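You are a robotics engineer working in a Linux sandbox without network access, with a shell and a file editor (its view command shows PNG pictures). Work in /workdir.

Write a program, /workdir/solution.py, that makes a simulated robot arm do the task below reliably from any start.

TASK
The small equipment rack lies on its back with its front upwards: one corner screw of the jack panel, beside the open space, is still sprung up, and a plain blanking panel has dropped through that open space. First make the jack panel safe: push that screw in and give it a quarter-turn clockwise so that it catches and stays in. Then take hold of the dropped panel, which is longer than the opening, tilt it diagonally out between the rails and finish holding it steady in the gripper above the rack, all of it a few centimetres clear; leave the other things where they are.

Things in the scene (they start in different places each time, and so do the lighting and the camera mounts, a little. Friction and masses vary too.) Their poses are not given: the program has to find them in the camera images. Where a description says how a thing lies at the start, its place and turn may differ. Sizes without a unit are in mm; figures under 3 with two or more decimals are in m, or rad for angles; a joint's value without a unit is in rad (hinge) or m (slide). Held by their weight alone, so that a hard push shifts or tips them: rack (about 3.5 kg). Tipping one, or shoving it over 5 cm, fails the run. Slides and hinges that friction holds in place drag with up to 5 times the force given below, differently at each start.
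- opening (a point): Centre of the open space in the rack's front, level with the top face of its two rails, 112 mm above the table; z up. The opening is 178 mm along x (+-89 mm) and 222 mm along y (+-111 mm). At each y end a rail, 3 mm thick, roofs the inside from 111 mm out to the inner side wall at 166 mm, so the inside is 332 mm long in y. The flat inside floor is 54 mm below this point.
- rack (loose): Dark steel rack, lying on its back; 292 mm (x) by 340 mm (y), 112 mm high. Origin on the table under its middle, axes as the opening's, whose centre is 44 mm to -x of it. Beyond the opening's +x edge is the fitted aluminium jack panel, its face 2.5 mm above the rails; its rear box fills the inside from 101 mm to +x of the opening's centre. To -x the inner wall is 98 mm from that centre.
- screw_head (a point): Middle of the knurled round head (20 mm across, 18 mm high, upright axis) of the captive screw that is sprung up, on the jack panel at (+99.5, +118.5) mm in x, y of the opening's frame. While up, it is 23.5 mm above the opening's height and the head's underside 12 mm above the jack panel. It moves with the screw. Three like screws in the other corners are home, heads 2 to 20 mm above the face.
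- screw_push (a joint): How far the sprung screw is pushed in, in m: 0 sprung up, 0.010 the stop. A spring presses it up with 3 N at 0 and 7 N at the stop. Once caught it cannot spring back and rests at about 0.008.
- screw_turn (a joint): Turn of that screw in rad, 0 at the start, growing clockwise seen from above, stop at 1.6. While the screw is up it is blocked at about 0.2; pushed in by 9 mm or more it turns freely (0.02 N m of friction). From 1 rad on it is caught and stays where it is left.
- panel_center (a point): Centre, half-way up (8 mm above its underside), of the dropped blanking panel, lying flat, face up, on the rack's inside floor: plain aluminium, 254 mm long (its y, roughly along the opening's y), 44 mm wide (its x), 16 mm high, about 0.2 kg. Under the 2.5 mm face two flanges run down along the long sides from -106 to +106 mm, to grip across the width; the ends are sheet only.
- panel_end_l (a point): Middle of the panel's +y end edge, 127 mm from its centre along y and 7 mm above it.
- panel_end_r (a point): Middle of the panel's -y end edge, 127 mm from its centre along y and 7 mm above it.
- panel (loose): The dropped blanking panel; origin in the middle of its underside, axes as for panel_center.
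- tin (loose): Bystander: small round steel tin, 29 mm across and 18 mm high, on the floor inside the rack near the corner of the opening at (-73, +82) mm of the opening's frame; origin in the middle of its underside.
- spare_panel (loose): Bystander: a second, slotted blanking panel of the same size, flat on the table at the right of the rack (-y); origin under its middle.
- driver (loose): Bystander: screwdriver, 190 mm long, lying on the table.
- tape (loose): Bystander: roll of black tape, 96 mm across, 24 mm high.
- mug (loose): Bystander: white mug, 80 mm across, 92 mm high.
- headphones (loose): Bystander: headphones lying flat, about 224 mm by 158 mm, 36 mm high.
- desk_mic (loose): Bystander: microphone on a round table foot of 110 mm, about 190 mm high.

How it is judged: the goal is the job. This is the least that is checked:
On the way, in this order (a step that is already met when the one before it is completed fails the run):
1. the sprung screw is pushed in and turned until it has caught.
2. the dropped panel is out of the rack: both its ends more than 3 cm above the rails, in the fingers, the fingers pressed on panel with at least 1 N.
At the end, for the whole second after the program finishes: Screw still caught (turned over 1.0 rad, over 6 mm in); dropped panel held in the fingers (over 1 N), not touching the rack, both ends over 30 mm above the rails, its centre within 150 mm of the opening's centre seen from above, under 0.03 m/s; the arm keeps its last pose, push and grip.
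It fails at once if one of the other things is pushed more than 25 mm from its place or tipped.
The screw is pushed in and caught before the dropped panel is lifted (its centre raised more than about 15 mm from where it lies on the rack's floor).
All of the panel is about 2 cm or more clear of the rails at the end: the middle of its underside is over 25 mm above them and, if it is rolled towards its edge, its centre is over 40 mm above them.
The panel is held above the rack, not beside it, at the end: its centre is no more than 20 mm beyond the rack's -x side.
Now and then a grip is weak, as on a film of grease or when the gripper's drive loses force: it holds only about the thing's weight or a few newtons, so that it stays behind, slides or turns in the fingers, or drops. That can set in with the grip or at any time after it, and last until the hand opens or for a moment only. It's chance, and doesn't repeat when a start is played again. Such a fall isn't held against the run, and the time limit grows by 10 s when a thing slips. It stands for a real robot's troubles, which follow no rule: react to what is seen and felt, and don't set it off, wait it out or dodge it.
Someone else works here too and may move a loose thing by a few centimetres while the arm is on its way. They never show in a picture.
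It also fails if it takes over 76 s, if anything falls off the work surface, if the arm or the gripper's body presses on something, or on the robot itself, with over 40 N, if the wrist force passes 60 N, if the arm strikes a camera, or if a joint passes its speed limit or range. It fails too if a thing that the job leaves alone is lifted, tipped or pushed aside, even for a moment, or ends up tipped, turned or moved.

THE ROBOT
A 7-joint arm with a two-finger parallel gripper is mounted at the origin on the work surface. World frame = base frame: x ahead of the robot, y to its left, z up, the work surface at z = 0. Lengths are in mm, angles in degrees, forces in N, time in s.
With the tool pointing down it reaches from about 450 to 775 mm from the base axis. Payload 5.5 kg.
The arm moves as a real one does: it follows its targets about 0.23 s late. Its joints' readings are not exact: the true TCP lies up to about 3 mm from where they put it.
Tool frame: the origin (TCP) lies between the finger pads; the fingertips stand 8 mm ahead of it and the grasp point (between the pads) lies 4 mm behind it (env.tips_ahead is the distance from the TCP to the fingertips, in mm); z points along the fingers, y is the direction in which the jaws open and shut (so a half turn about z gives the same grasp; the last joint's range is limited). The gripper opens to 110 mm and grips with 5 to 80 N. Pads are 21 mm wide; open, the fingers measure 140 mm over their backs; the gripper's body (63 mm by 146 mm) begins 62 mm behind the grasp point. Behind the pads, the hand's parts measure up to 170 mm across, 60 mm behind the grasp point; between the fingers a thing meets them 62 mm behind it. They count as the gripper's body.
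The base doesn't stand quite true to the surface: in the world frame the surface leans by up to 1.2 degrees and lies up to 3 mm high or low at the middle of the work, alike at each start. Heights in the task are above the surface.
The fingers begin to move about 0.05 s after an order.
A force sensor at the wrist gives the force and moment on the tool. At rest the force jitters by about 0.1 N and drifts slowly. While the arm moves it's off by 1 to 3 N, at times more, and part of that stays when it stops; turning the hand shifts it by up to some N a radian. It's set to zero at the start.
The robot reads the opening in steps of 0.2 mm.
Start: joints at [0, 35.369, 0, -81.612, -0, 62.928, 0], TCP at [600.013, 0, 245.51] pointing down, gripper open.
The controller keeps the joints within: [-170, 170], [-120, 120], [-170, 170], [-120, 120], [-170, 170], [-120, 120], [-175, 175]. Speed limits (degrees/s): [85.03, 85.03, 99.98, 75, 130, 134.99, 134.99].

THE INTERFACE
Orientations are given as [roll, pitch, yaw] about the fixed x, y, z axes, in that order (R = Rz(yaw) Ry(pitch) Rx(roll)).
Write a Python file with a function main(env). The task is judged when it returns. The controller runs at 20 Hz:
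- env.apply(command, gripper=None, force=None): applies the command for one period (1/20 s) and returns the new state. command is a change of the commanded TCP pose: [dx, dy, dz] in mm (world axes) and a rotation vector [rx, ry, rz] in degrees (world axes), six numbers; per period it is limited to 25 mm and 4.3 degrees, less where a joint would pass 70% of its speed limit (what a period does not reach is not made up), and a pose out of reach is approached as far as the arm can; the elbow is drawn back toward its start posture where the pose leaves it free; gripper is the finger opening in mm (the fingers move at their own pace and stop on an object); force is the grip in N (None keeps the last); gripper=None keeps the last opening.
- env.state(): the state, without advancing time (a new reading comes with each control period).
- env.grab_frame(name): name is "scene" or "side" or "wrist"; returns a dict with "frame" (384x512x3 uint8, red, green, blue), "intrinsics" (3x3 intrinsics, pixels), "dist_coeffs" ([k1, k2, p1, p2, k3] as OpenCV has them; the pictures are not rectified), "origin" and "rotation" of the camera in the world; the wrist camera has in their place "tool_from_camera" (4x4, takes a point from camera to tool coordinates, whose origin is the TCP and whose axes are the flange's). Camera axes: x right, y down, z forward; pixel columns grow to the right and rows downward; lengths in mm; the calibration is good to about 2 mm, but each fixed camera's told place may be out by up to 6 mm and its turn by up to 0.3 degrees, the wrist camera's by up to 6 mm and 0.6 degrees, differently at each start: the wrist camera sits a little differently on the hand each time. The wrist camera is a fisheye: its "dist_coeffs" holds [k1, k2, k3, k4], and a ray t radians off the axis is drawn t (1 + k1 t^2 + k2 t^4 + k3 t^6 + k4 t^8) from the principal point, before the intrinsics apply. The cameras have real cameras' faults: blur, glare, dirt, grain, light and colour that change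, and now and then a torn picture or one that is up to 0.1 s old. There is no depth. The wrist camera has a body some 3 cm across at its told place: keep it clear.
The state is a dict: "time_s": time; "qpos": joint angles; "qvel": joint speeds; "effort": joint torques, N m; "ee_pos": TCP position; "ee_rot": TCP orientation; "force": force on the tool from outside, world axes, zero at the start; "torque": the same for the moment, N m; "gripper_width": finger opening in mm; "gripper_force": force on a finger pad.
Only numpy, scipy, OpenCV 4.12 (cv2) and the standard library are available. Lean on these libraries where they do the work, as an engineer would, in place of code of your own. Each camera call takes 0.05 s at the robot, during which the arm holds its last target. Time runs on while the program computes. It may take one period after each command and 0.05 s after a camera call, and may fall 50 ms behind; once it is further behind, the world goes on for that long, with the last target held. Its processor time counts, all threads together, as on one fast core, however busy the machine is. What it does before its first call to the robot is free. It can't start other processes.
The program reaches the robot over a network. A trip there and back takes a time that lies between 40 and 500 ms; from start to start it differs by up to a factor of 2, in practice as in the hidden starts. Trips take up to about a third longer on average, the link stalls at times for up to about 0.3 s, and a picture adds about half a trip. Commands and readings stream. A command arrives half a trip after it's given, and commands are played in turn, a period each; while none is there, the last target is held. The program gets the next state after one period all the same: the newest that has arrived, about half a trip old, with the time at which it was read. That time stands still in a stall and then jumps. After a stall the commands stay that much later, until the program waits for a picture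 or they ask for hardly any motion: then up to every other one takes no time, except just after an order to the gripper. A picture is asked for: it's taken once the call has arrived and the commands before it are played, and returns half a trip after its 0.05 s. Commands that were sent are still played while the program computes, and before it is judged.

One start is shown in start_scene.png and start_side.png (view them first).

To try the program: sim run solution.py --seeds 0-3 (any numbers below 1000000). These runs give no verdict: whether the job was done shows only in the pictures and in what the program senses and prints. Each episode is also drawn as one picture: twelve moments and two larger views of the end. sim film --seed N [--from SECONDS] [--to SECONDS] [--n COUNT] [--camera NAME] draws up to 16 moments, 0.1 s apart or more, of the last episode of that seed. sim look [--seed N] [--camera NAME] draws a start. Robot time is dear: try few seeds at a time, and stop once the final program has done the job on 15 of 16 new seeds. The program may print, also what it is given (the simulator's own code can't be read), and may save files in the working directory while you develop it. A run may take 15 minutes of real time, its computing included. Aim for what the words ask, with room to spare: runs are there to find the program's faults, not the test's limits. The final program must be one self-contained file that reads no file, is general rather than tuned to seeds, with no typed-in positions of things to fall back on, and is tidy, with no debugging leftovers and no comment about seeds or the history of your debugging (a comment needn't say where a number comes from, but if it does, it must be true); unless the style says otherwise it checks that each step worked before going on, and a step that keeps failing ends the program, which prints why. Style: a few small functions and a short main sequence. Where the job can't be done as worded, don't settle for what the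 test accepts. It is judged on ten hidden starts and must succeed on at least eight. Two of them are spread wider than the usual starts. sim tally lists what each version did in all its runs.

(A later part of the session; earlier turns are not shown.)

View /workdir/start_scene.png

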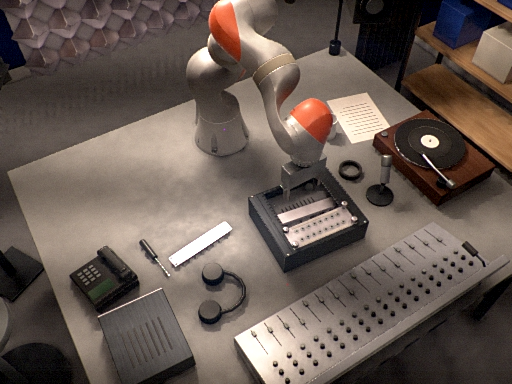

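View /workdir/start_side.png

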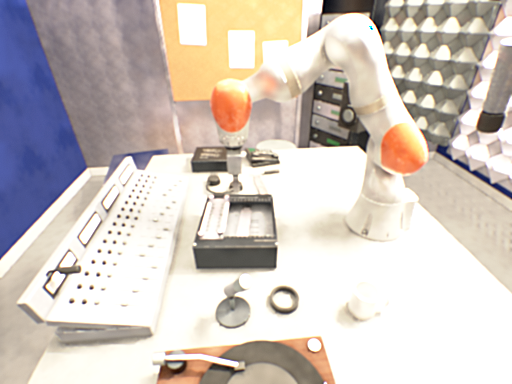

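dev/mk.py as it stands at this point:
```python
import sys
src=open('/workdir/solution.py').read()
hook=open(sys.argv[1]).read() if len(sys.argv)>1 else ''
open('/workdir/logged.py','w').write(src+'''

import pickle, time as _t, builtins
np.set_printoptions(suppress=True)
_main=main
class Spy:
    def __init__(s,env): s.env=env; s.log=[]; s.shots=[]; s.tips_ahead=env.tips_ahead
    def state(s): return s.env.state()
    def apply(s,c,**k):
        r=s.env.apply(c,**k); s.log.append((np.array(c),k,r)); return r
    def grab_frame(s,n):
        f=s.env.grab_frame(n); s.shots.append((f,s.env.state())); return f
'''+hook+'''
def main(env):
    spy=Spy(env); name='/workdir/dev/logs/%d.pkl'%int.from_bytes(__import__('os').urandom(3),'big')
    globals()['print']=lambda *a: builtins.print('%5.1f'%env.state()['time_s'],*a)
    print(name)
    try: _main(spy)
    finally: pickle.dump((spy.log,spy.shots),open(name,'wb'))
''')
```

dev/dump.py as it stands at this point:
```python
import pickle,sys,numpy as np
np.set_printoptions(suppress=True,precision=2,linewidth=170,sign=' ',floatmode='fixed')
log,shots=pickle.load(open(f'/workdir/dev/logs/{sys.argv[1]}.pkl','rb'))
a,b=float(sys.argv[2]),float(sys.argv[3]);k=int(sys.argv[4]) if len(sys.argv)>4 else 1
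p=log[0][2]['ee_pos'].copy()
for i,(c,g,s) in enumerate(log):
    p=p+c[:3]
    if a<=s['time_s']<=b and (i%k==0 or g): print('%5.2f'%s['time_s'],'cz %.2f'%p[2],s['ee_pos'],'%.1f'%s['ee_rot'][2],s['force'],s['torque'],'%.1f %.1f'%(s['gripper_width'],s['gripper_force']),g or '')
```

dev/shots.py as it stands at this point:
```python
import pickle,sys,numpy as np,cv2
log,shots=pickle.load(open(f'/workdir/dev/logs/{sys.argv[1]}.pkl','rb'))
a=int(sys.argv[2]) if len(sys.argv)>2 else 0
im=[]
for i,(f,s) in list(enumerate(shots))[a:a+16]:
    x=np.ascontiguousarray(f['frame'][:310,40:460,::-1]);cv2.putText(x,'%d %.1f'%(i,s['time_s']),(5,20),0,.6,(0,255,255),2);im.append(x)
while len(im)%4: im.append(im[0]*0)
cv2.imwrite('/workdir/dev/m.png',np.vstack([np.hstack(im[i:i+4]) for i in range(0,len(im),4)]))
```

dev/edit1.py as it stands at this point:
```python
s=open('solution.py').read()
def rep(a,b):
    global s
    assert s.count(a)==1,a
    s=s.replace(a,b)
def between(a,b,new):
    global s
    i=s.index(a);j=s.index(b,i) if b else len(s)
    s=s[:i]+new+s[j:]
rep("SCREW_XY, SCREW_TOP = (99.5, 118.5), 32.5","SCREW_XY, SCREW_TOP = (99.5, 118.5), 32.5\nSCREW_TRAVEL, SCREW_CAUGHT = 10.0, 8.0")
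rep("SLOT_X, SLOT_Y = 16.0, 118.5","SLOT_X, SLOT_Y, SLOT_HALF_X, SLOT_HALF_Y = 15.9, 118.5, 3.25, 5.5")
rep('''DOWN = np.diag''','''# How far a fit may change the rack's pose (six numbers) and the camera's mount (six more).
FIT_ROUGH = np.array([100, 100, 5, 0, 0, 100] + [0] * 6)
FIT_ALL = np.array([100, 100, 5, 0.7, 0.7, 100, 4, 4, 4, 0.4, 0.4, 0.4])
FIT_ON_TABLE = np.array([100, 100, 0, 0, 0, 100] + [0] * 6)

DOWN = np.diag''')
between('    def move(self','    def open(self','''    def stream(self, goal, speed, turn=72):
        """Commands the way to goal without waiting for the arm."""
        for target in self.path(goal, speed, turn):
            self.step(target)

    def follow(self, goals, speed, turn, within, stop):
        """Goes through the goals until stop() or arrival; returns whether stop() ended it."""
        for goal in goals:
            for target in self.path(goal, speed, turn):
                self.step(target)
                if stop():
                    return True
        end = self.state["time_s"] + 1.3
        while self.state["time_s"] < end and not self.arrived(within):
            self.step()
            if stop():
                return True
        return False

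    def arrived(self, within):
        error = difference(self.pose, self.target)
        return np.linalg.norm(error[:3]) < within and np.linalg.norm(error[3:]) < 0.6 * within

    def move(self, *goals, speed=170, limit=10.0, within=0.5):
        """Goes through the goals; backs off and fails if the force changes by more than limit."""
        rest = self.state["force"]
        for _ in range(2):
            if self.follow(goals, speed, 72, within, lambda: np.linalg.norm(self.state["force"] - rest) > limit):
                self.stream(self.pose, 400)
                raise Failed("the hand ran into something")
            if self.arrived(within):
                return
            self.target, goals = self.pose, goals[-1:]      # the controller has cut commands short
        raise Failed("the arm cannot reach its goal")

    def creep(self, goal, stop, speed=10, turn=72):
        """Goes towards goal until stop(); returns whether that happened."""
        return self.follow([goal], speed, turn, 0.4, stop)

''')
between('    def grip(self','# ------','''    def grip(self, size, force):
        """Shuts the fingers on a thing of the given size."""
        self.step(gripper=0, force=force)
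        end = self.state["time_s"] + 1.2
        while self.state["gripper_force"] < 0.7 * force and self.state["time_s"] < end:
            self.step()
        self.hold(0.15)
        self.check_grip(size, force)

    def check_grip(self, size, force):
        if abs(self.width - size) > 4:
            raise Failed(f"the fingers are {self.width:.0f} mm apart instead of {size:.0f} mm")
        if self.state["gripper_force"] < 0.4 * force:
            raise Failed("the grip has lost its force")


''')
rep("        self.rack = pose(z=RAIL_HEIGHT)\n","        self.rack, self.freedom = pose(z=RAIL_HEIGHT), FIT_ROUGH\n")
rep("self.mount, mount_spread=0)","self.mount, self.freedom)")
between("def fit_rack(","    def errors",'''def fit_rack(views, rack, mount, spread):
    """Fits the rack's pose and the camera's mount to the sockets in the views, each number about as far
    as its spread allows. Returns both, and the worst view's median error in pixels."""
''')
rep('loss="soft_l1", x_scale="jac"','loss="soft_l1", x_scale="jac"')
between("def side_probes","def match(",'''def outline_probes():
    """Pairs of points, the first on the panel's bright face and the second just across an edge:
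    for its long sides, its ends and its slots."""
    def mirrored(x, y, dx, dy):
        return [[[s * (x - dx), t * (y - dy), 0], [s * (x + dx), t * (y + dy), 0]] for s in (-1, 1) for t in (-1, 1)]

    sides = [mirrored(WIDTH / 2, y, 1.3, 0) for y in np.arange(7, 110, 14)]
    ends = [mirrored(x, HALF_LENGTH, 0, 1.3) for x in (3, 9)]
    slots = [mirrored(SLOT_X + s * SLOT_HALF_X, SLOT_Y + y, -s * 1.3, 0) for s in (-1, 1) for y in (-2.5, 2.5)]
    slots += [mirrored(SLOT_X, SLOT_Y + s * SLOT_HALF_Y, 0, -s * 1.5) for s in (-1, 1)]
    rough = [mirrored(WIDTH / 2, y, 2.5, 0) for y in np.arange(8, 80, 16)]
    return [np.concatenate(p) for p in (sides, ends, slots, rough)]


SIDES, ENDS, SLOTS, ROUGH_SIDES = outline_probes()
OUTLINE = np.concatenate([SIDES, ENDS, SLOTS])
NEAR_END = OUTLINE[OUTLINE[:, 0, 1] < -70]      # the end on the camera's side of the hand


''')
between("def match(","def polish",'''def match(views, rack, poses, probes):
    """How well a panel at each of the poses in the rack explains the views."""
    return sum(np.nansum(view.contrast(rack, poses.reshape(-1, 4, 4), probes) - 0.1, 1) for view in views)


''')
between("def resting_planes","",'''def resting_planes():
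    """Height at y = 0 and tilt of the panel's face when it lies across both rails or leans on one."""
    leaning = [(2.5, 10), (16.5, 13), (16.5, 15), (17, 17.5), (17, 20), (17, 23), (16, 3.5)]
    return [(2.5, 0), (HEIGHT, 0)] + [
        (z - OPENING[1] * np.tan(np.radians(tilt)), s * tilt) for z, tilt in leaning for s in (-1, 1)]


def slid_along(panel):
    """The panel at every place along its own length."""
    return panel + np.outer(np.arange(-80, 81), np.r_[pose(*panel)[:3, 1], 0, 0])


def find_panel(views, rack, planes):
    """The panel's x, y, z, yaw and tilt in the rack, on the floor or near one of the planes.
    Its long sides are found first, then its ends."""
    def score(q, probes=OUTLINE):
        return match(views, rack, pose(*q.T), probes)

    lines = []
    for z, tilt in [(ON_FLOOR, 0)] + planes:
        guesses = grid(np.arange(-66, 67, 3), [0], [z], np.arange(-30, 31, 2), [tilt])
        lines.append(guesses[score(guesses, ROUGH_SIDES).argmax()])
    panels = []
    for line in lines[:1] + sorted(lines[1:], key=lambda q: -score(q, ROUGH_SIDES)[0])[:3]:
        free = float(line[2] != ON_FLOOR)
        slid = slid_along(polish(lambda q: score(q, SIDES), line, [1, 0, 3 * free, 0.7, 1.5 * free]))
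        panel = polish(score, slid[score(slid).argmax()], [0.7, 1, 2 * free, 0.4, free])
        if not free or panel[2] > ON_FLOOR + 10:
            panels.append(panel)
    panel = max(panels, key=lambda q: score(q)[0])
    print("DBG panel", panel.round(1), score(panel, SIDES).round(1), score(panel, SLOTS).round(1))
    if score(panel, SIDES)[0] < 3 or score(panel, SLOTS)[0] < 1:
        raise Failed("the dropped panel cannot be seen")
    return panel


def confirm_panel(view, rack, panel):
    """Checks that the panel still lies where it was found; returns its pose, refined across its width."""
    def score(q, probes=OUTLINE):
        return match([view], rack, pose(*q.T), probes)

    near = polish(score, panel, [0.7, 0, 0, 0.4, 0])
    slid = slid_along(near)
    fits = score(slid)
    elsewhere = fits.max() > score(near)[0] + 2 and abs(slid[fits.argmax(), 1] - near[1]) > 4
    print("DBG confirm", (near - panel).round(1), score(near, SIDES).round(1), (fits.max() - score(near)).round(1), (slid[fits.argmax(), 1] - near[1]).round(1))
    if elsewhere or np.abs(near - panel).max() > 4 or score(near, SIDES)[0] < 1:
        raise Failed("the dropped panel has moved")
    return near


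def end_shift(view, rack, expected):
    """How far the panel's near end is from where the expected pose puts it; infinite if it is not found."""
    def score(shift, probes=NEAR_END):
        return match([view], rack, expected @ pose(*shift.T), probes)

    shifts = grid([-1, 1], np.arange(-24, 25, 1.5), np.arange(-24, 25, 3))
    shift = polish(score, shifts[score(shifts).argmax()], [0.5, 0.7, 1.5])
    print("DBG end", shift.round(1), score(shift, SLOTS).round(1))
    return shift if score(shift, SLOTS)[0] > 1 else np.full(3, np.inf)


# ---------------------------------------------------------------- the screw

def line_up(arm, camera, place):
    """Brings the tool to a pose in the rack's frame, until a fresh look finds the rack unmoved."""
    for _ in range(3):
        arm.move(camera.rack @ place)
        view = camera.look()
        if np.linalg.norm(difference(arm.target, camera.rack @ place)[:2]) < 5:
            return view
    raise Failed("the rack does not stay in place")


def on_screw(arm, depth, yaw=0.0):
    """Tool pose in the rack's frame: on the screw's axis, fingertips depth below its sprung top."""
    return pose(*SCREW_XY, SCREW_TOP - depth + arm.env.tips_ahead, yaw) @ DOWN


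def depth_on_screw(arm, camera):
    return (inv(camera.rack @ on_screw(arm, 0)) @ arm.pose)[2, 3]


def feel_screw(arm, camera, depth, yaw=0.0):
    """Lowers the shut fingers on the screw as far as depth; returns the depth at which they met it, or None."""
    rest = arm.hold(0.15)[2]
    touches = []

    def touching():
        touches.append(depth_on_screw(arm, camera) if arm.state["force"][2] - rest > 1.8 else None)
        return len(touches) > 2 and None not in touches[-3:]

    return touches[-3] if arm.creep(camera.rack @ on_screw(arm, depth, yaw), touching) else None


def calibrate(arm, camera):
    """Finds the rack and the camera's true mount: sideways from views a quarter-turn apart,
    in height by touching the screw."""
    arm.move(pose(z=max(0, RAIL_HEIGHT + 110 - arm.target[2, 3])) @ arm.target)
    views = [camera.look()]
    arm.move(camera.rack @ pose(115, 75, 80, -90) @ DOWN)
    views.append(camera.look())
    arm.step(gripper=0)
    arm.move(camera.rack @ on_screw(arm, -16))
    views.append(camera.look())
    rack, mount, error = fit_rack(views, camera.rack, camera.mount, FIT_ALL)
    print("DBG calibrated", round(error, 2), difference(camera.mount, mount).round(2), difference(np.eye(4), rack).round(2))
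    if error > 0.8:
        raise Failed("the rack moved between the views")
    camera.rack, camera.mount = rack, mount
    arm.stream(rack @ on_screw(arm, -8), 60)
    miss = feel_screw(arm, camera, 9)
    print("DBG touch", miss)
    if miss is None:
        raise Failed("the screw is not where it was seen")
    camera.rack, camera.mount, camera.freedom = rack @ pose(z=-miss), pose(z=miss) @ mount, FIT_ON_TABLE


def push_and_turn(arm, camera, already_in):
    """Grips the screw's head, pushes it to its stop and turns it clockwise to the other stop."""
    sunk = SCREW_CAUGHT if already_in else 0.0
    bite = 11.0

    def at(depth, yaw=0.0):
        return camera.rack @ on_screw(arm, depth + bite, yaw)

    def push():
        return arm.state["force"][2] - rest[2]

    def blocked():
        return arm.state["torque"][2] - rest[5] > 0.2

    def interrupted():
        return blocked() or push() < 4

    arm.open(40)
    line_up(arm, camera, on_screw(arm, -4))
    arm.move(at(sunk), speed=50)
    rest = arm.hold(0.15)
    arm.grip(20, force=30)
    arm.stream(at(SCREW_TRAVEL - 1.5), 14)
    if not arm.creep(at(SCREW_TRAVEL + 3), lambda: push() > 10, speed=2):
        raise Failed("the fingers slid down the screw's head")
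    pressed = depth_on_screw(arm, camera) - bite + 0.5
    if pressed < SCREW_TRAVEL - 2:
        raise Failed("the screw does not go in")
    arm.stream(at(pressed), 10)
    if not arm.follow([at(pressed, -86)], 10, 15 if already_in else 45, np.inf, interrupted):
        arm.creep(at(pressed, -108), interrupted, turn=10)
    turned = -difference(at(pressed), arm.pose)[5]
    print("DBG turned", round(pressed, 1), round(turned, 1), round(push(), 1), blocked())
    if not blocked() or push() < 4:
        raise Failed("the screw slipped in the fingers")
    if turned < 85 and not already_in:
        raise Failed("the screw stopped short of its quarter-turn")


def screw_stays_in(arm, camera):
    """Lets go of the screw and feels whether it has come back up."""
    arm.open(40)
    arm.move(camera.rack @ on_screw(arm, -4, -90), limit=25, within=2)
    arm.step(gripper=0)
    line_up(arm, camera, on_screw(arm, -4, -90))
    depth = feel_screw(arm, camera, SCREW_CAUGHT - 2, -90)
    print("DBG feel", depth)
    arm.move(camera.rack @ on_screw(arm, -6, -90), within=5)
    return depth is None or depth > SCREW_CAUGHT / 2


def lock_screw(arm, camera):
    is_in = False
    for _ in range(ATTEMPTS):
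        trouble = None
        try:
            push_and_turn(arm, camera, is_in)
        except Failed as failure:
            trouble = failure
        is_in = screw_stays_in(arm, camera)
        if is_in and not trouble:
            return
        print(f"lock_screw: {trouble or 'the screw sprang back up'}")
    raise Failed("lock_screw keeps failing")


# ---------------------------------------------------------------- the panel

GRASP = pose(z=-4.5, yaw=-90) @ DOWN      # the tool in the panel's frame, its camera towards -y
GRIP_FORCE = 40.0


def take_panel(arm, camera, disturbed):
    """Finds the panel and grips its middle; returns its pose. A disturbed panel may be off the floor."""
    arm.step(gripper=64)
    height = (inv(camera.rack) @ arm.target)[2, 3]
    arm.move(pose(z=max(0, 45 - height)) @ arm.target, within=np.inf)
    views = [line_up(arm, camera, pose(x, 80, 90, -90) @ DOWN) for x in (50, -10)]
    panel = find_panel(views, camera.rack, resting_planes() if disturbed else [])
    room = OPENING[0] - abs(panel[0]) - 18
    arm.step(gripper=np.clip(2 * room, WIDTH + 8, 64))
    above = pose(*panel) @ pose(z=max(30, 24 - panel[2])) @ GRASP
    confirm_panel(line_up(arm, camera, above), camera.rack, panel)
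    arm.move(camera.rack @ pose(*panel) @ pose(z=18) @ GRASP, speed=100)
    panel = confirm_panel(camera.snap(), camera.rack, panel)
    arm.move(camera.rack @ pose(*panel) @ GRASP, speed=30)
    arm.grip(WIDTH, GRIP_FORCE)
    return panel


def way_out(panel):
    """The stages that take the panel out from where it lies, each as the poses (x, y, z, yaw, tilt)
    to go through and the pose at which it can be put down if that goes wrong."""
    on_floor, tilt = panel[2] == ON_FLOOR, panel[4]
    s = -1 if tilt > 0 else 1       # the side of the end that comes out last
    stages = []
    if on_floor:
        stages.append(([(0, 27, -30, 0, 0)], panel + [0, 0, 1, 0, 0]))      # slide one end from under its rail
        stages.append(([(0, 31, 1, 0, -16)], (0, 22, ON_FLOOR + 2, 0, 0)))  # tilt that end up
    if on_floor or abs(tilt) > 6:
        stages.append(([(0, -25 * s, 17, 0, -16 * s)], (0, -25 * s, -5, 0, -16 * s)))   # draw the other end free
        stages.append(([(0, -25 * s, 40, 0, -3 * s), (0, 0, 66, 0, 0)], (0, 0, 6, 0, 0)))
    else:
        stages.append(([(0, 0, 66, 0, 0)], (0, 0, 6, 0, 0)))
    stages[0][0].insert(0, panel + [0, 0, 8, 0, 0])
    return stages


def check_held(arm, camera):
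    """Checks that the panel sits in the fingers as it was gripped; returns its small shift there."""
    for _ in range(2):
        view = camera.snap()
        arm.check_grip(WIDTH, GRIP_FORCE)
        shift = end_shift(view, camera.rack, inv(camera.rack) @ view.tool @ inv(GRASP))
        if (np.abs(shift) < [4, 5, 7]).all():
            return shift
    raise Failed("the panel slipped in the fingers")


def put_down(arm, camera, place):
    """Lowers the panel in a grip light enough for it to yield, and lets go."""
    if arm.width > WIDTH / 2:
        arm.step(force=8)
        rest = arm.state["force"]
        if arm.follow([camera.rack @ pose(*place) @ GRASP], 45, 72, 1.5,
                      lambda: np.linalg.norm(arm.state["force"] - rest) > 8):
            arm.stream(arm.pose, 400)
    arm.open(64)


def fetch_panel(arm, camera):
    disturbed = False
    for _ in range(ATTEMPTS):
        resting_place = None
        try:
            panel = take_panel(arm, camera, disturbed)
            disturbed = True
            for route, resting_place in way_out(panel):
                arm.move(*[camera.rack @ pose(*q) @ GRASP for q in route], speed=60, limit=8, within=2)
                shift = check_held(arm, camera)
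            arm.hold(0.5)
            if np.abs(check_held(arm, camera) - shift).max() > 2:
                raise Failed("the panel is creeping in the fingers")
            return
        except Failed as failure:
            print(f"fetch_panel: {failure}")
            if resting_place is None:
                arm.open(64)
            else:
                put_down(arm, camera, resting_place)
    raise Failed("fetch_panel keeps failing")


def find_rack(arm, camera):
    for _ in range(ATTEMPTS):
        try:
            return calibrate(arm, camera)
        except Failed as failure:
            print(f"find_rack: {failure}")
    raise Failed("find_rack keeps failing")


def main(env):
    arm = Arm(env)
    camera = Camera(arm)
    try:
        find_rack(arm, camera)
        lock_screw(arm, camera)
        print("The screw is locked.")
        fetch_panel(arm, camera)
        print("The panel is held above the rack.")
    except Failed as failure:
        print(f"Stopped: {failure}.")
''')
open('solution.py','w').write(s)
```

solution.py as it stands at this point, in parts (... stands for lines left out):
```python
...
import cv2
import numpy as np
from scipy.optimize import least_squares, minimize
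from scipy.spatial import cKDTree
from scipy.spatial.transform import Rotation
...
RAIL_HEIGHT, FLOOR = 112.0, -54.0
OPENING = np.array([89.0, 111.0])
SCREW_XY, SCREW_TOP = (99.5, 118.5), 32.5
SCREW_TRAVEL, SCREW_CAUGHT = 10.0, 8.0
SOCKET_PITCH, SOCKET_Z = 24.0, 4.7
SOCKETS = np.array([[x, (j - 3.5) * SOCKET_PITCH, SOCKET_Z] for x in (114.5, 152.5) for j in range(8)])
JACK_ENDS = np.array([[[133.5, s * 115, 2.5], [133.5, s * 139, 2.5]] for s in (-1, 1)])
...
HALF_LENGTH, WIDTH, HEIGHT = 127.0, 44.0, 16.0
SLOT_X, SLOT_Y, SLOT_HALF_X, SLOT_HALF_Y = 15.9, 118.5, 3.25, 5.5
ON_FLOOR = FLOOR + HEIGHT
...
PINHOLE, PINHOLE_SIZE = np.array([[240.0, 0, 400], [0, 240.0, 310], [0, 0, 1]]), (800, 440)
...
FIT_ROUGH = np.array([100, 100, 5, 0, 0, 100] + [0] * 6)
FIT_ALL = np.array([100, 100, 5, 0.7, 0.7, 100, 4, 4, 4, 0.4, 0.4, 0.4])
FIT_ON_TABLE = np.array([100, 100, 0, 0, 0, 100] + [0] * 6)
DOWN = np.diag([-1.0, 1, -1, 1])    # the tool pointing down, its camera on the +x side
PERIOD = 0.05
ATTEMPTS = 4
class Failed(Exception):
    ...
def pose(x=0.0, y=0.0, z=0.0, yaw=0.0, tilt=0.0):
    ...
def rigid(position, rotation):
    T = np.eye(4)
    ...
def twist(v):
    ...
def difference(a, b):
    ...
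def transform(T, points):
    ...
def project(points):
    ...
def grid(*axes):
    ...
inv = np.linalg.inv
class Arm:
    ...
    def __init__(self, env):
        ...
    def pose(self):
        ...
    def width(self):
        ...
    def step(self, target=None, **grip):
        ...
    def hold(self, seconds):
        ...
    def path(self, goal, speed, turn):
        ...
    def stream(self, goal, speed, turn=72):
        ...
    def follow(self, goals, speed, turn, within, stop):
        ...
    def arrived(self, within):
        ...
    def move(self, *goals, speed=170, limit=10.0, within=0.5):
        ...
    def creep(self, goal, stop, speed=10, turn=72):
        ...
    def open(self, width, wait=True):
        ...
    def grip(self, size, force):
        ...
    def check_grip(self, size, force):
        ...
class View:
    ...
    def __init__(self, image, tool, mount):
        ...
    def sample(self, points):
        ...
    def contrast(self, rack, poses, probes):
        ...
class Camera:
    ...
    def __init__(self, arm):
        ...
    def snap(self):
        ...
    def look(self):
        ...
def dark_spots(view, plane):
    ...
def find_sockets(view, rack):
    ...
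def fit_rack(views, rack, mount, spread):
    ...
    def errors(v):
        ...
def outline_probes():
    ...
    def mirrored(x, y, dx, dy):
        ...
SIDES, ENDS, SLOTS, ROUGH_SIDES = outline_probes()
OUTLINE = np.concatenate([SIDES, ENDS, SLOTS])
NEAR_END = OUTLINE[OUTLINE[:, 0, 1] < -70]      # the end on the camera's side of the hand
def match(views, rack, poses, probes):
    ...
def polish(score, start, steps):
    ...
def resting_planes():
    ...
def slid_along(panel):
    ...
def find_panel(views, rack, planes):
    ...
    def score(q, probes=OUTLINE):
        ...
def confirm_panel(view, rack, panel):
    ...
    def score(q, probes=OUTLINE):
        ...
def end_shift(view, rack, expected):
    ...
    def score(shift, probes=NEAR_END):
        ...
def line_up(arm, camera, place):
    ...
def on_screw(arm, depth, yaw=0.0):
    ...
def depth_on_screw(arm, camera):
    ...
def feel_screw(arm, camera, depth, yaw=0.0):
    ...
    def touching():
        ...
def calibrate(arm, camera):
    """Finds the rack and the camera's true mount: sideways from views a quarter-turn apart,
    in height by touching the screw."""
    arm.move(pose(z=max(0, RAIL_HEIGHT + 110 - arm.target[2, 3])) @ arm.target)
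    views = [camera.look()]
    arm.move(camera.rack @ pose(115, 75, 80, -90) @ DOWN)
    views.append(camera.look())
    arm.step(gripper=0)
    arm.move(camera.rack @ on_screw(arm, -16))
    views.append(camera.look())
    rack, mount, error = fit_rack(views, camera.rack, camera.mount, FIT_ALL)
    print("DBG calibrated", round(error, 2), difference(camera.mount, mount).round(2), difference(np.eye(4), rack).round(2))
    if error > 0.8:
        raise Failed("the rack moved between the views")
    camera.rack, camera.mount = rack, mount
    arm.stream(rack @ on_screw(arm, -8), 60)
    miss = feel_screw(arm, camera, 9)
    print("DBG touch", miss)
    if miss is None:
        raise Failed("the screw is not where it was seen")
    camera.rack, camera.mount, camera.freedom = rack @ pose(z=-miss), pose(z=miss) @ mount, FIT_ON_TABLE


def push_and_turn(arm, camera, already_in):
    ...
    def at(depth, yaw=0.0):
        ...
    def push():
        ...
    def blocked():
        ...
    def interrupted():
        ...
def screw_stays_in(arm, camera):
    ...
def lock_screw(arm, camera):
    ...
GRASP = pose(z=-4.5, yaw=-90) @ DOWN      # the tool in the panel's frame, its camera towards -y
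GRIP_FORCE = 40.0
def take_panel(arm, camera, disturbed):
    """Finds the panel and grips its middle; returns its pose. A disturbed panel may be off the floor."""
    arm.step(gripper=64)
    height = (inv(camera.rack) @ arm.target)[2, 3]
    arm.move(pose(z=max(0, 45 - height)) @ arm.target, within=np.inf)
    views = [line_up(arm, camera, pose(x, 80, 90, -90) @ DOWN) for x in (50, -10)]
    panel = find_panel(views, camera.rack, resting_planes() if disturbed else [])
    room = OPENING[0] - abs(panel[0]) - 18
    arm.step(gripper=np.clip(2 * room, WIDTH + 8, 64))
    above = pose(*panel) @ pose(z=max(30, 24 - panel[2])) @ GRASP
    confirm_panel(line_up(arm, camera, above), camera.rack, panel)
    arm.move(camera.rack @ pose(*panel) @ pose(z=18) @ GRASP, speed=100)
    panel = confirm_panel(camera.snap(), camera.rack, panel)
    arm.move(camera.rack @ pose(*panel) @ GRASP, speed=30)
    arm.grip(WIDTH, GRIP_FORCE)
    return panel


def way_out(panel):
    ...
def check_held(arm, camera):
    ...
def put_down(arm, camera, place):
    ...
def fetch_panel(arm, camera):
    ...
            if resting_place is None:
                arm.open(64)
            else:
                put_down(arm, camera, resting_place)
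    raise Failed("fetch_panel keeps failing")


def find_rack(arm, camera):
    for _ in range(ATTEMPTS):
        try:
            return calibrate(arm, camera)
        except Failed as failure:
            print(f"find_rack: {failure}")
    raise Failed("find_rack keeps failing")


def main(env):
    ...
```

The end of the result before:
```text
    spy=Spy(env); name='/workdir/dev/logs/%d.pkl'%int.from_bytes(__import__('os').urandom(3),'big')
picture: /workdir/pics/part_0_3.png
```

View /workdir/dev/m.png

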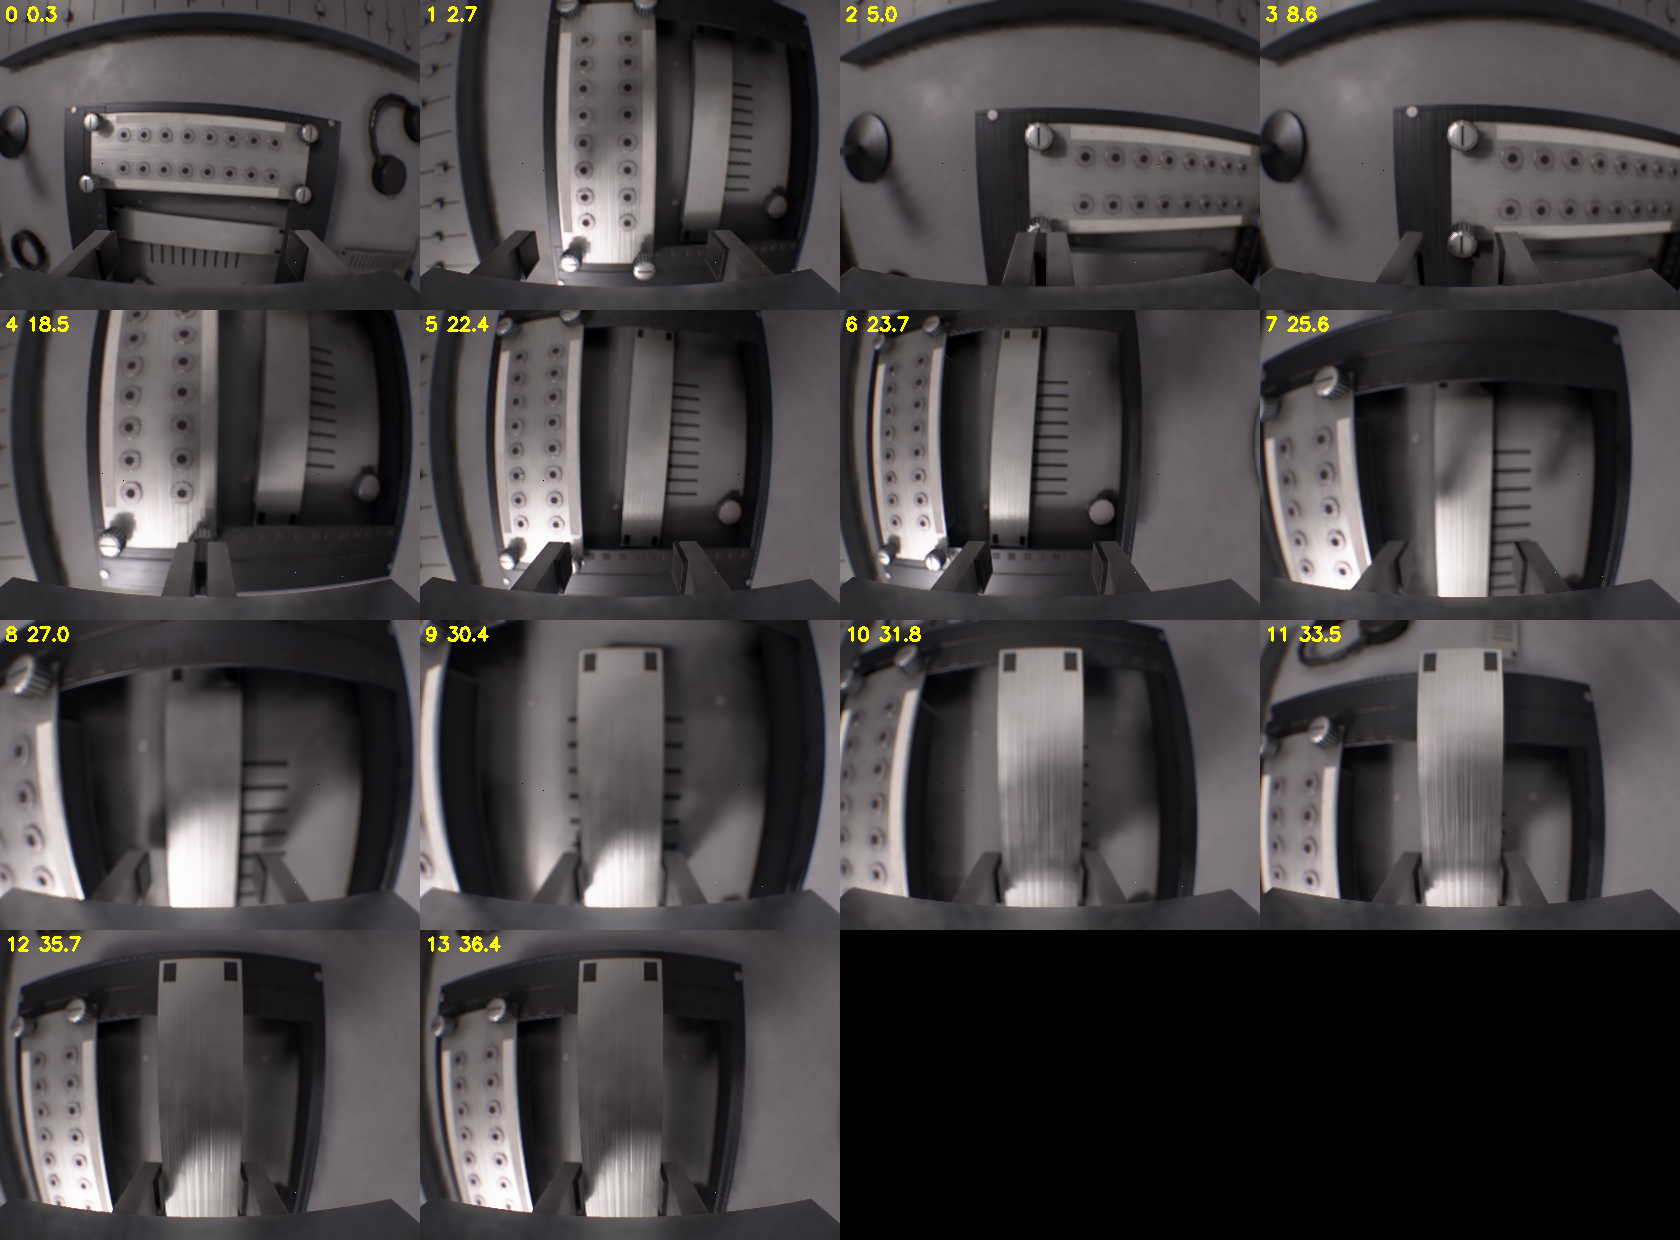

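```bash
cd /workdir; cat > dev/edit2.py <<'E'
exec(open('dev/edit1.py').read().split('rep("SCREW_XY')[0])
rep('''    above = pose(*panel) @ pose(z=max(30, 24 - panel[2])) @ GRASP
    confirm_panel(line_up(arm, camera, above), camera.rack, panel)
    arm.move(camera.rack @ pose(*panel) @ pose(z=18) @ GRASP, speed=100)
    panel = confirm_panel(camera.snap(), camera.rack, panel)
''','''    for height in (max(35, 26 - panel[2]), 18):
        arm.move(camera.rack @ pose(*panel) @ pose(z=height) @ GRASP, speed=130)
        panel = confirm_panel(camera.snap(), camera.rack, panel)
''')
rep('''    arm.move(pose(z=max(0, RAIL_HEIGHT + 110 - arm.target[2, 3])) @ arm.target)
''','')
rep('''def find_rack(arm, camera):
    for''','''def find_rack(arm, camera):
    overview = pose(x=-40, z=40) @ arm.pose
    for''')
rep('''            print(f"find_rack: {failure}")
''','''            print(f"find_rack: {failure}")
            arm.move(pose(z=30) @ arm.target, overview)
''')
open('solution.py','w').write(s)
E
python3 dev/edit2.py
mkhook(){ cat > dev/hook.py <<E
_ap=Spy.apply
def apply(s,c,**k):
    if k.get('force')==$1 and not hasattr(s,'n'): s.n=0
    if hasattr(s,'n'):
        s.n+=1
        if s.n==$2: k=dict(k,gripper=$4); print('INJECT')
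        if s.n==$2+$3: k=dict(k,gripper=0)
    return _ap(s,c,**k)
Spy.apply=apply
E
python3 dev/mk.py dev/hook.py; cp logged.py $5; }
mkhook 40 88 6 52 inj_a.py; mkhook 40 128 6 52 inj_b.py; mkhook 40 60 2 46 inj_c.py; mkhook 30 75 4 24 inj_d.py
sim run inj_a.py --seeds 5; sim run inj_b.py --seeds 6; sim run inj_c.py --seeds 7; sim run inj_d.py --seeds 8
```

```text
seed 5: stopped at 40.17 s: the force at the wrist passed 60 N (40.17 s, 0.05 s of it while the program computed)
  peaks (forces smoothed over 0.04 s; joint_speed as a share of its limit): {'wrist_N': 68.55, 'joint_speed': 0.52}
  printed:
      0.0 /workdir/dev/logs/11938118.pkl
      5.0 DBG calibrated 2.82 [-36.46 -34.51  11.81  -5.53  11.11  10.62] [439.2    7.3  117.84   6.24   8.68  -1.63]
      5.0 find_rack: the rack moved between the views
     12.1 DBG calibrated 0.11 [ 5.86  2.18 -0.48 -0.06  0.17 -0.73] [449.2   -9.27 105.67  -0.23   0.08  10.1 ]
     13.7 DBG touch -2.3956992906776122
     22.5 DBG turned 10.7 92.5 12.5 True
     26.0 DBG feel None
     26.5 The screw is locked.
     29.7 DBG panel [ 31.7   5.9 -38.    8.9   0. ] [35.3] [14.5]
     31.6 DBG confirm [-0.2  0.   0.   0.   0. ] [11.7] [0.7] -2.0
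     32.9 DBG confirm [-0.2  0.   0.  -0.2  0. ] [10.4] [0.6] -1.0
     36.3 DBG end [-0.1 -2.5  0.3] [7.8]
     37.7 DBG end [ 0.  -2.7 -0.1] [8.2]
     39.0 INJECT
     39.4 fetch_panel: the fingers are 52 mm apart instead of 44 mm
seed 5 drawn, picture: /workdir/pics/film_10_5.png
1 run
seed 6: ran (51.63 s, 0.37 s of it while the program computed)
  peaks (forces smoothed over 0.04 s; joint_speed as a share of its limit): {'wrist_N': 19.4, 'joint_speed': 0.5}
  printed:
      0.0 /workdir/dev/logs/6322526.pkl
      5.2 DBG calibrated 0.12 [ 0.91  2.63  0.5   0.1   0.21 -0.36] [586.37 -18.8  111.82   0.03   0.3    3.91]
      7.5 DBG touch 3.9254864505462024
     16.8 DBG turned 10.8 93.0 11.0 True
     20.9 DBG feel None
     21.7 The screw is locked.
     25.1 DBG panel [ 14.3 -11.2 -38.   -2.5   0. ] [30.2] [14.6]
     27.2 DBG confirm [-0.1  0.   0.  -0.1  0. ] [12.] [0.] -55.9
     28.7 DBG confirm [-0.5  0.   0.  -0.   0. ] [9.9] [0.2] 6.0
     32.4 DBG end [-0.1 -1.8  0. ] [6.4]
     33.8 DBG end [-0.2 -1.9 -0. ] [6.9]
     35.6 DBG end [-0.1 -1.9 -0.2] [6.9]
     37.1 INJECT
     38.1 fetch_panel: the fingers are 0 mm apart instead of 44 mm
     42.4 DBG panel [ 0.5 -3.8  1.6 -1.2  0.3] [31.6] [22.4]
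     44.2 DBG confirm [-0.3  0.   0.   0.1  0. ] [10.] [2.7] -2.0
     45.4 DBG confirm [-0.1  0.   0.   0.   0. ] [9.4] [2.1] -2.0
     49.5 DBG end [-0.4 -1.6  1.3] [7.2]
     50.2 DBG end [-0.4 -1.8  1.1] [7.1]
     50.2 The panel is held above the rack.
seed 6 drawn, picture: /workdir/pics/film_11_6.png
1 run
seed 7: ran (48.59 s)
  peaks (forces smoothed over 0.04 s; joint_speed as a share of its limit): {'wrist_N': 21.23, 'joint_speed': 0.52}
  printed:
      0.0 /workdir/dev/logs/3778815.pkl
      4.6 DBG calibrated 0.13 [ 1.72 -1.57  0.08 -0.12 -0.08 -0.19] [553.53 -35.76 109.23  -0.1    0.31  11.23]
      6.6 DBG touch 0.9499724903063225
     15.4 DBG turned 10.7 92.9 11.1 True
     18.7 DBG feel None
     19.2 The screw is locked.
     22.4 DBG panel [ -4.5 -10.1 -38.   -1.3   0. ] [35.8] [18.6]
     24.4 DBG confirm [-0.1  0.   0.  -0.2  0. ] [12.6] [1.6] -58.0
     25.7 DBG confirm [-0.6  0.   0.   0.1  0. ] [10.3] [2.1] -76.0
     25.7 fetch_panel: the dropped panel has moved
     29.5 DBG panel [ -4.4  -9.7 -38.   -1.4   0. ] [36.] [18.3]
     31.5 DBG confirm [-0.1  0.   0.  -0.1  0. ] [12.6] [1.6] -44.0
     32.8 DBG confirm [-0.6  0.   0.   0.1  0. ] [10.3] [2.1] -76.0
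     32.8 fetch_panel: the dropped panel has moved
     36.7 DBG panel [ -4.4  -9.7 -38.   -1.3   0. ] [36.] [18.1]
     38.6 DBG confirm [-0.2  0.   0.  -0.2  0. ] [12.5] [1.6] -44.0
     40.0 DBG confirm [-0.6  0.   0.   0.2  0. ] [10.3] [2.1] -76.0
     40.0 fetch_panel: the dropped panel has moved
     43.9 DBG panel [ -4.4  -9.8 -38.   -1.3   0. ] [35.9] [18.1]
     45.8 DBG confirm [-0.2  0.   0.  -0.1  0. ] [12.6] [1.6] -2.0
     47.2 DBG confirm [-0.5  0.   0.   0.1  0. ] [10.3] [2.1] -76.0
     47.2 fetch_panel: the dropped panel has moved
     47.2 Stopped: fetch_panel keeps failing.
seed 7 drawn, picture: /workdir/pics/film_12_7.png
1 run
seed 8: ran (18.52 s)
  peaks (forces smoothed over 0.04 s; joint_speed as a share of its limit): {'wrist_N': 26.92, 'joint_speed': 0.52}
  printed:
      0.0 /workdir/dev/logs/6262310.pkl
      5.1 DBG calibrated 0.12 [-0.65 -1.58 -0.22 -0.32  0.32 -0.75] [592.01  10.94 109.14  -0.02   0.2   -7.21]
      7.1 DBG touch 1.5778377491660933
     13.2 INJECT
     13.4 DBG turned 10.8 18.6 0.2 False
     17.1 Stopped: the hand ran into something.
seed 8 drawn, picture: /workdir/pics/film_13_8.png
1 run
```

```bash
cd /workdir; python3 dev/dump.py 11938118 38.8 41; echo; python3 dev/dump.py 6262310 13.0 17.2 2; python3 dev/shots.py 11938118
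```

View /workdir/dev/m.png

```text
38.82 cz 120.37 [451.36 -17.69 115.71] 100.1 [ 0.30 -0.47 -2.51] [ 0.53  0.05  0.03] 43.5 40.0 
38.87 cz 120.69 [451.82 -20.43 116.50] 100.1 [ 0.07 -0.08 -2.84] [ 0.54  0.05  0.03] 43.5 40.0 
38.91 cz 120.86 [452.24 -22.68 117.17] 100.1 [ 0.47 -0.33 -2.38] [ 0.51  0.06  0.02] 43.5 40.0 
38.97 cz 120.86 [452.78 -25.72 118.07] 100.1 [ 0.85 -0.11 -2.64] [ 0.52  0.05  0.02] 43.5 40.0 
39.01 cz 120.86 [453.07 -27.63 118.62] 100.1 [ 0.54 -0.10 -2.20] [ 0.51  0.06  0.02] 43.5 40.0 {'gripper': 52}
39.07 cz 120.86 [453.50 -29.96 119.31] 100.1 [ 0.85 -0.64 -2.26] [ 0.50  0.05  0.03] 43.5 40.0 
39.10 cz 120.86 [453.68 -30.99 119.61] 100.1 [ 0.75 -0.97 -2.20] [ 0.50  0.04  0.02] 43.5 40.0 
39.16 cz 120.86 [453.97 -32.42 120.06] 100.0 [ 0.56 -0.77  0.41] [ 0.38  0.02  0.03] 48.6 0.0 
39.22 cz 120.86 [454.16 -33.39 120.38] 100.1 [ 0.51 -0.30  0.14] [ 0.39  0.04  0.03] 51.1 0.0 
39.46 cz 120.86 [454.36 -34.77 120.80] 100.1 [ 0.51 -0.22 -0.10] [ 0.40  0.04  0.02] 52.0 0.0 {'force': 8}
39.51 cz 120.42 [454.35 -34.86 120.78] 100.1 [ 0.57 -0.11 -0.10] [ 0.41  0.04  0.03] 52.0 0.0 {'gripper': 0}
39.55 cz 119.54 [454.37 -34.89 120.80] 100.1 [ 0.62  0.02  0.01] [ 0.41  0.04  0.02] 52.0 0.0 
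39.60 cz 118.22 [454.43 -34.89 120.82] 100.1 [ 0.57  0.01  0.06] [ 0.41  0.04  0.03] 51.5 0.0 
39.65 cz 116.46 [454.41 -34.96 120.78] 100.1 [ 0.62  0.12  0.05] [ 0.41  0.04  0.02] 40.3 0.0 
39.70 cz 114.26 [454.43 -34.96 120.63] 100.1 [ 0.48  0.10  0.23] [ 0.40  0.04  0.02] 22.8 0.0 
39.76 cz 112.06 [454.41 -34.98 120.16] 100.1 [ 0.45 -0.06  0.15] [ 0.40  0.04  0.02] 6.9 0.0 
39.81 cz 109.86 [454.44 -35.01 119.47] 100.1 [ 0.23  0.10  0.09] [ 0.40  0.03  0.03] 2.5 0.0 
39.86 cz 107.66 [454.46 -35.00 118.44] 100.1 [ 0.47  0.11  0.37] [ 0.40  0.04  0.02] 0.9 0.0 
39.90 cz 105.46 [454.43 -35.00 117.35] 100.1 [ 0.51 -0.07  0.57] [ 0.40  0.04  0.03] 0.4 0.0 
39.96 cz 103.26 [454.42 -35.06 115.60] 100.1 [ 0.55  0.14  0.68] [ 0.40  0.04  0.02] 0.4 0.0 
40.00 cz 101.50 [454.45 -35.04 114.18] 100.1 [ 0.14  0.23  0.81] [ 0.40  0.04  0.03] 0.4 0.0 
40.05 cz 100.18 [454.44 -35.04 112.32] 100.1 [ 0.25 -0.14  0.31] [ 0.40  0.05  0.03] 0.4 0.0 
40.09 cz 99.30 [454.46 -35.07 110.67] 100.1 [ 0.69 -0.62 -0.07] [ 0.40  0.04  0.02] 0.4 0.0 

13.07 cz 125.87 [ 705.79  115.79  126.37] 168.1 [-3.11 -1.86 11.63] [-0.42  0.71  0.07] 19.0 30.0 
13.14 cz 125.87 [ 705.80  115.75  126.37] 165.5 [-2.85 -1.54 11.66] [-0.44  0.71  0.07] 19.0 30.0 
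13.26 cz 125.87 [ 705.78  115.73  126.33] 160.9 [-3.40 -1.47 11.39] [-0.45  0.69  0.07] 19.0 30.0 {'gripper': 24}
13.37 cz 125.87 [ 705.77  115.75  126.31] 156.3 [-4.02 -1.77 11.69] [-0.47  0.69  0.07] 19.0 30.0 
13.47 cz 125.87 [ 705.71  115.86  125.92] 152.0 [-0.77  0.62  0.08] [-0.00 -0.00 -0.00] 23.3 0.0 {'gripper': 0}
13.57 cz 125.87 [ 705.66  115.91  125.83] 147.6 [-0.24  0.01  0.17] [-0.00 -0.01  0.00] 24.0 0.0 
13.66 cz 125.87 [ 705.61  115.79  125.86] 144.1 [-1.37 -0.64  1.21] [-0.30  0.21  0.24] 19.3 30.0 
13.77 cz 125.87 [ 705.63  115.74  125.87] 141.6 [-1.55 -0.51  1.07] [-0.18  0.22  0.35] 19.3 30.0 
13.86 cz 125.87 [ 705.61  115.67  125.81] 140.6 [-1.06 -1.58  0.56] [-0.43  0.22  0.51] 19.3 30.0 
13.96 cz 125.87 [ 705.64  115.68  125.86] 140.1 [-0.78 -1.63  0.58] [-0.43  0.22  0.55] 19.3 30.0 
14.06 cz 125.87 [ 705.65  115.75  125.86] 139.9 [-2.23 -1.19  0.36] [-0.36  0.20  0.39] 19.3 30.0 
14.16 cz 125.87 [ 705.62  115.74  125.89] 139.8 [-1.63 -1.41  0.42] [-0.39  0.21  0.51] 19.3 30.0 
14.26 cz 125.87 [ 705.62  115.75  125.88] 139.7 [-1.44 -1.36  0.54] [-0.40  0.21  0.54] 19.3 30.0 
14.36 cz 125.87 [ 705.62  115.71  125.87] 139.7 [-1.54 -1.28  0.68] [-0.41  0.21  0.54] 19.3 30.0 
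14.47 cz 125.87 [ 705.61  115.74  125.86] 139.7 [-1.51 -1.37  0.62] [-0.42  0.22  0.55] 19.3 30.0 
14.57 cz 125.87 [ 705.62  115.70  125.85] 139.7 [-1.46 -1.35  0.50] [-0.41  0.23  0.55] 19.3 30.0 
14.66 cz 125.87 [ 705.64  115.71  125.91] 139.7 [-1.53 -1.40  0.67] [-0.41  0.22  0.55] 19.3 30.0 
14.75 cz 125.87 [ 705.62  115.73  125.85] 139.7 [-1.51 -1.41  0.56] [-0.42  0.23  0.55] 19.3 30.0 
14.87 cz 125.87 [ 705.63  115.71  125.86] 139.7 [-1.44 -1.40  0.65] [-0.42  0.22  0.55] 19.3 30.0 
14.97 cz 125.87 [ 705.62  115.76  125.89] 139.7 [-1.62 -1.39  0.73] [-0.42  0.23  0.55] 19.3 30.0 
15.06 cz 125.87 [ 705.64  115.74  125.87] 139.7 [-1.56 -1.38  0.74] [-0.42  0.23  0.55] 19.3 30.0 
15.17 cz 125.87 [ 705.62  115.73  125.88] 139.7 [-1.47 -1.47  0.63] [-0.43  0.24  0.55] 19.3 30.0 
15.27 cz 125.87 [ 705.60  115.68  125.84] 139.7 [-1.59 -1.37  0.67] [-0.43  0.24  0.55] 19.3 30.0 
15.36 cz 125.87 [ 705.62  115.72  125.87] 139.7 [-1.54 -1.52  0.72] [-0.43  0.24  0.55] 19.3 30.0 
15.46 cz 125.87 [ 705.65  115.73  125.92] 139.7 [-1.56 -1.54  0.75] [-0.44  0.24  0.54] 19.3 30.0 
15.57 cz 125.87 [ 705.64  115.72  125.89] 139.7 [-1.54 -1.50  0.75] [-0.43  0.24  0.55] 19.3 30.0 
15.67 cz 125.87 [ 705.61  115.70  125.87] 139.7 [-1.59 -1.55  0.82] [-0.43  0.24  0.54] 19.3 30.0 
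15.77 cz 125.87 [ 705.64  115.71  125.90] 139.7 [-1.63 -1.61  0.77] [-0.44  0.25  0.54] 19.3 30.0 
15.86 cz 125.87 [ 705.63  115.69  125.89] 139.7 [-1.52 -1.55  0.79] [-0.44  0.25  0.55] 19.3 30.0 
15.96 cz 125.87 [ 705.65  115.70  125.91] 139.7 [-1.62 -1.59  0.98] [-0.44  0.24  0.55] 19.3 30.0 
16.07 cz 126.19 [ 705.63  115.72  125.89] 139.7 [-1.64 -1.51  0.91] [-0.45  0.25  0.54] 19.3 30.0 
16.17 cz 127.80 [ 705.62  115.70  125.89] 139.7 [-1.60 -1.49  0.87] [-0.45  0.25  0.55] 19.3 30.0 
16.26 cz 130.70 [ 705.60  115.64  125.94] 139.5 [-1.32 -1.62 -1.25] [-0.46  0.18  0.61] 19.3 30.0 
16.36 cz 133.92 [ 705.63  115.60  126.34] 138.2 [ 1.86 -1.76 -9.33] [-0.52 -0.32 -0.06] 19.3 30.0 
16.47 cz 137.14 [ 705.23  115.59  127.17] 134.6 [  1.20  -1.24 -22.87] [-0.56 -0.35  0.08] 19.3 30.0 
16.57 cz 140.36 [ 704.87  115.25  129.13] 129.5 [ -2.67  -7.70 -25.22] [-1.33  0.26  0.35] 19.3 30.0 
16.65 cz 139.40 [ 704.72  115.10  131.30] 124.3 [ -4.58   0.10 -18.23] [ 0.34  0.88 -0.14] 19.3 30.0 
16.76 cz 137.15 [ 704.58  115.08  134.39] 117.3 [ -3.51  -6.24 -24.74] [-1.30  0.68  0.06] 19.3 30.0 
16.87 cz 133.93 [ 704.84  115.13  136.61] 112.8 [-11.67  -6.12 -15.19] [-1.28  2.07 -0.04] 19.3 30.0 
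16.95 cz 131.04 [ 704.93  115.57  136.96] 112.2 [ -1.24  -0.12 -21.43] [-0.15 -0.10  0.02] 19.3 30.0 
17.07 cz 129.43 [ 704.94  115.83  135.60] 115.1 [  0.64   7.26 -17.16] [ 1.26 -0.50 -0.10] 19.3 30.0
```

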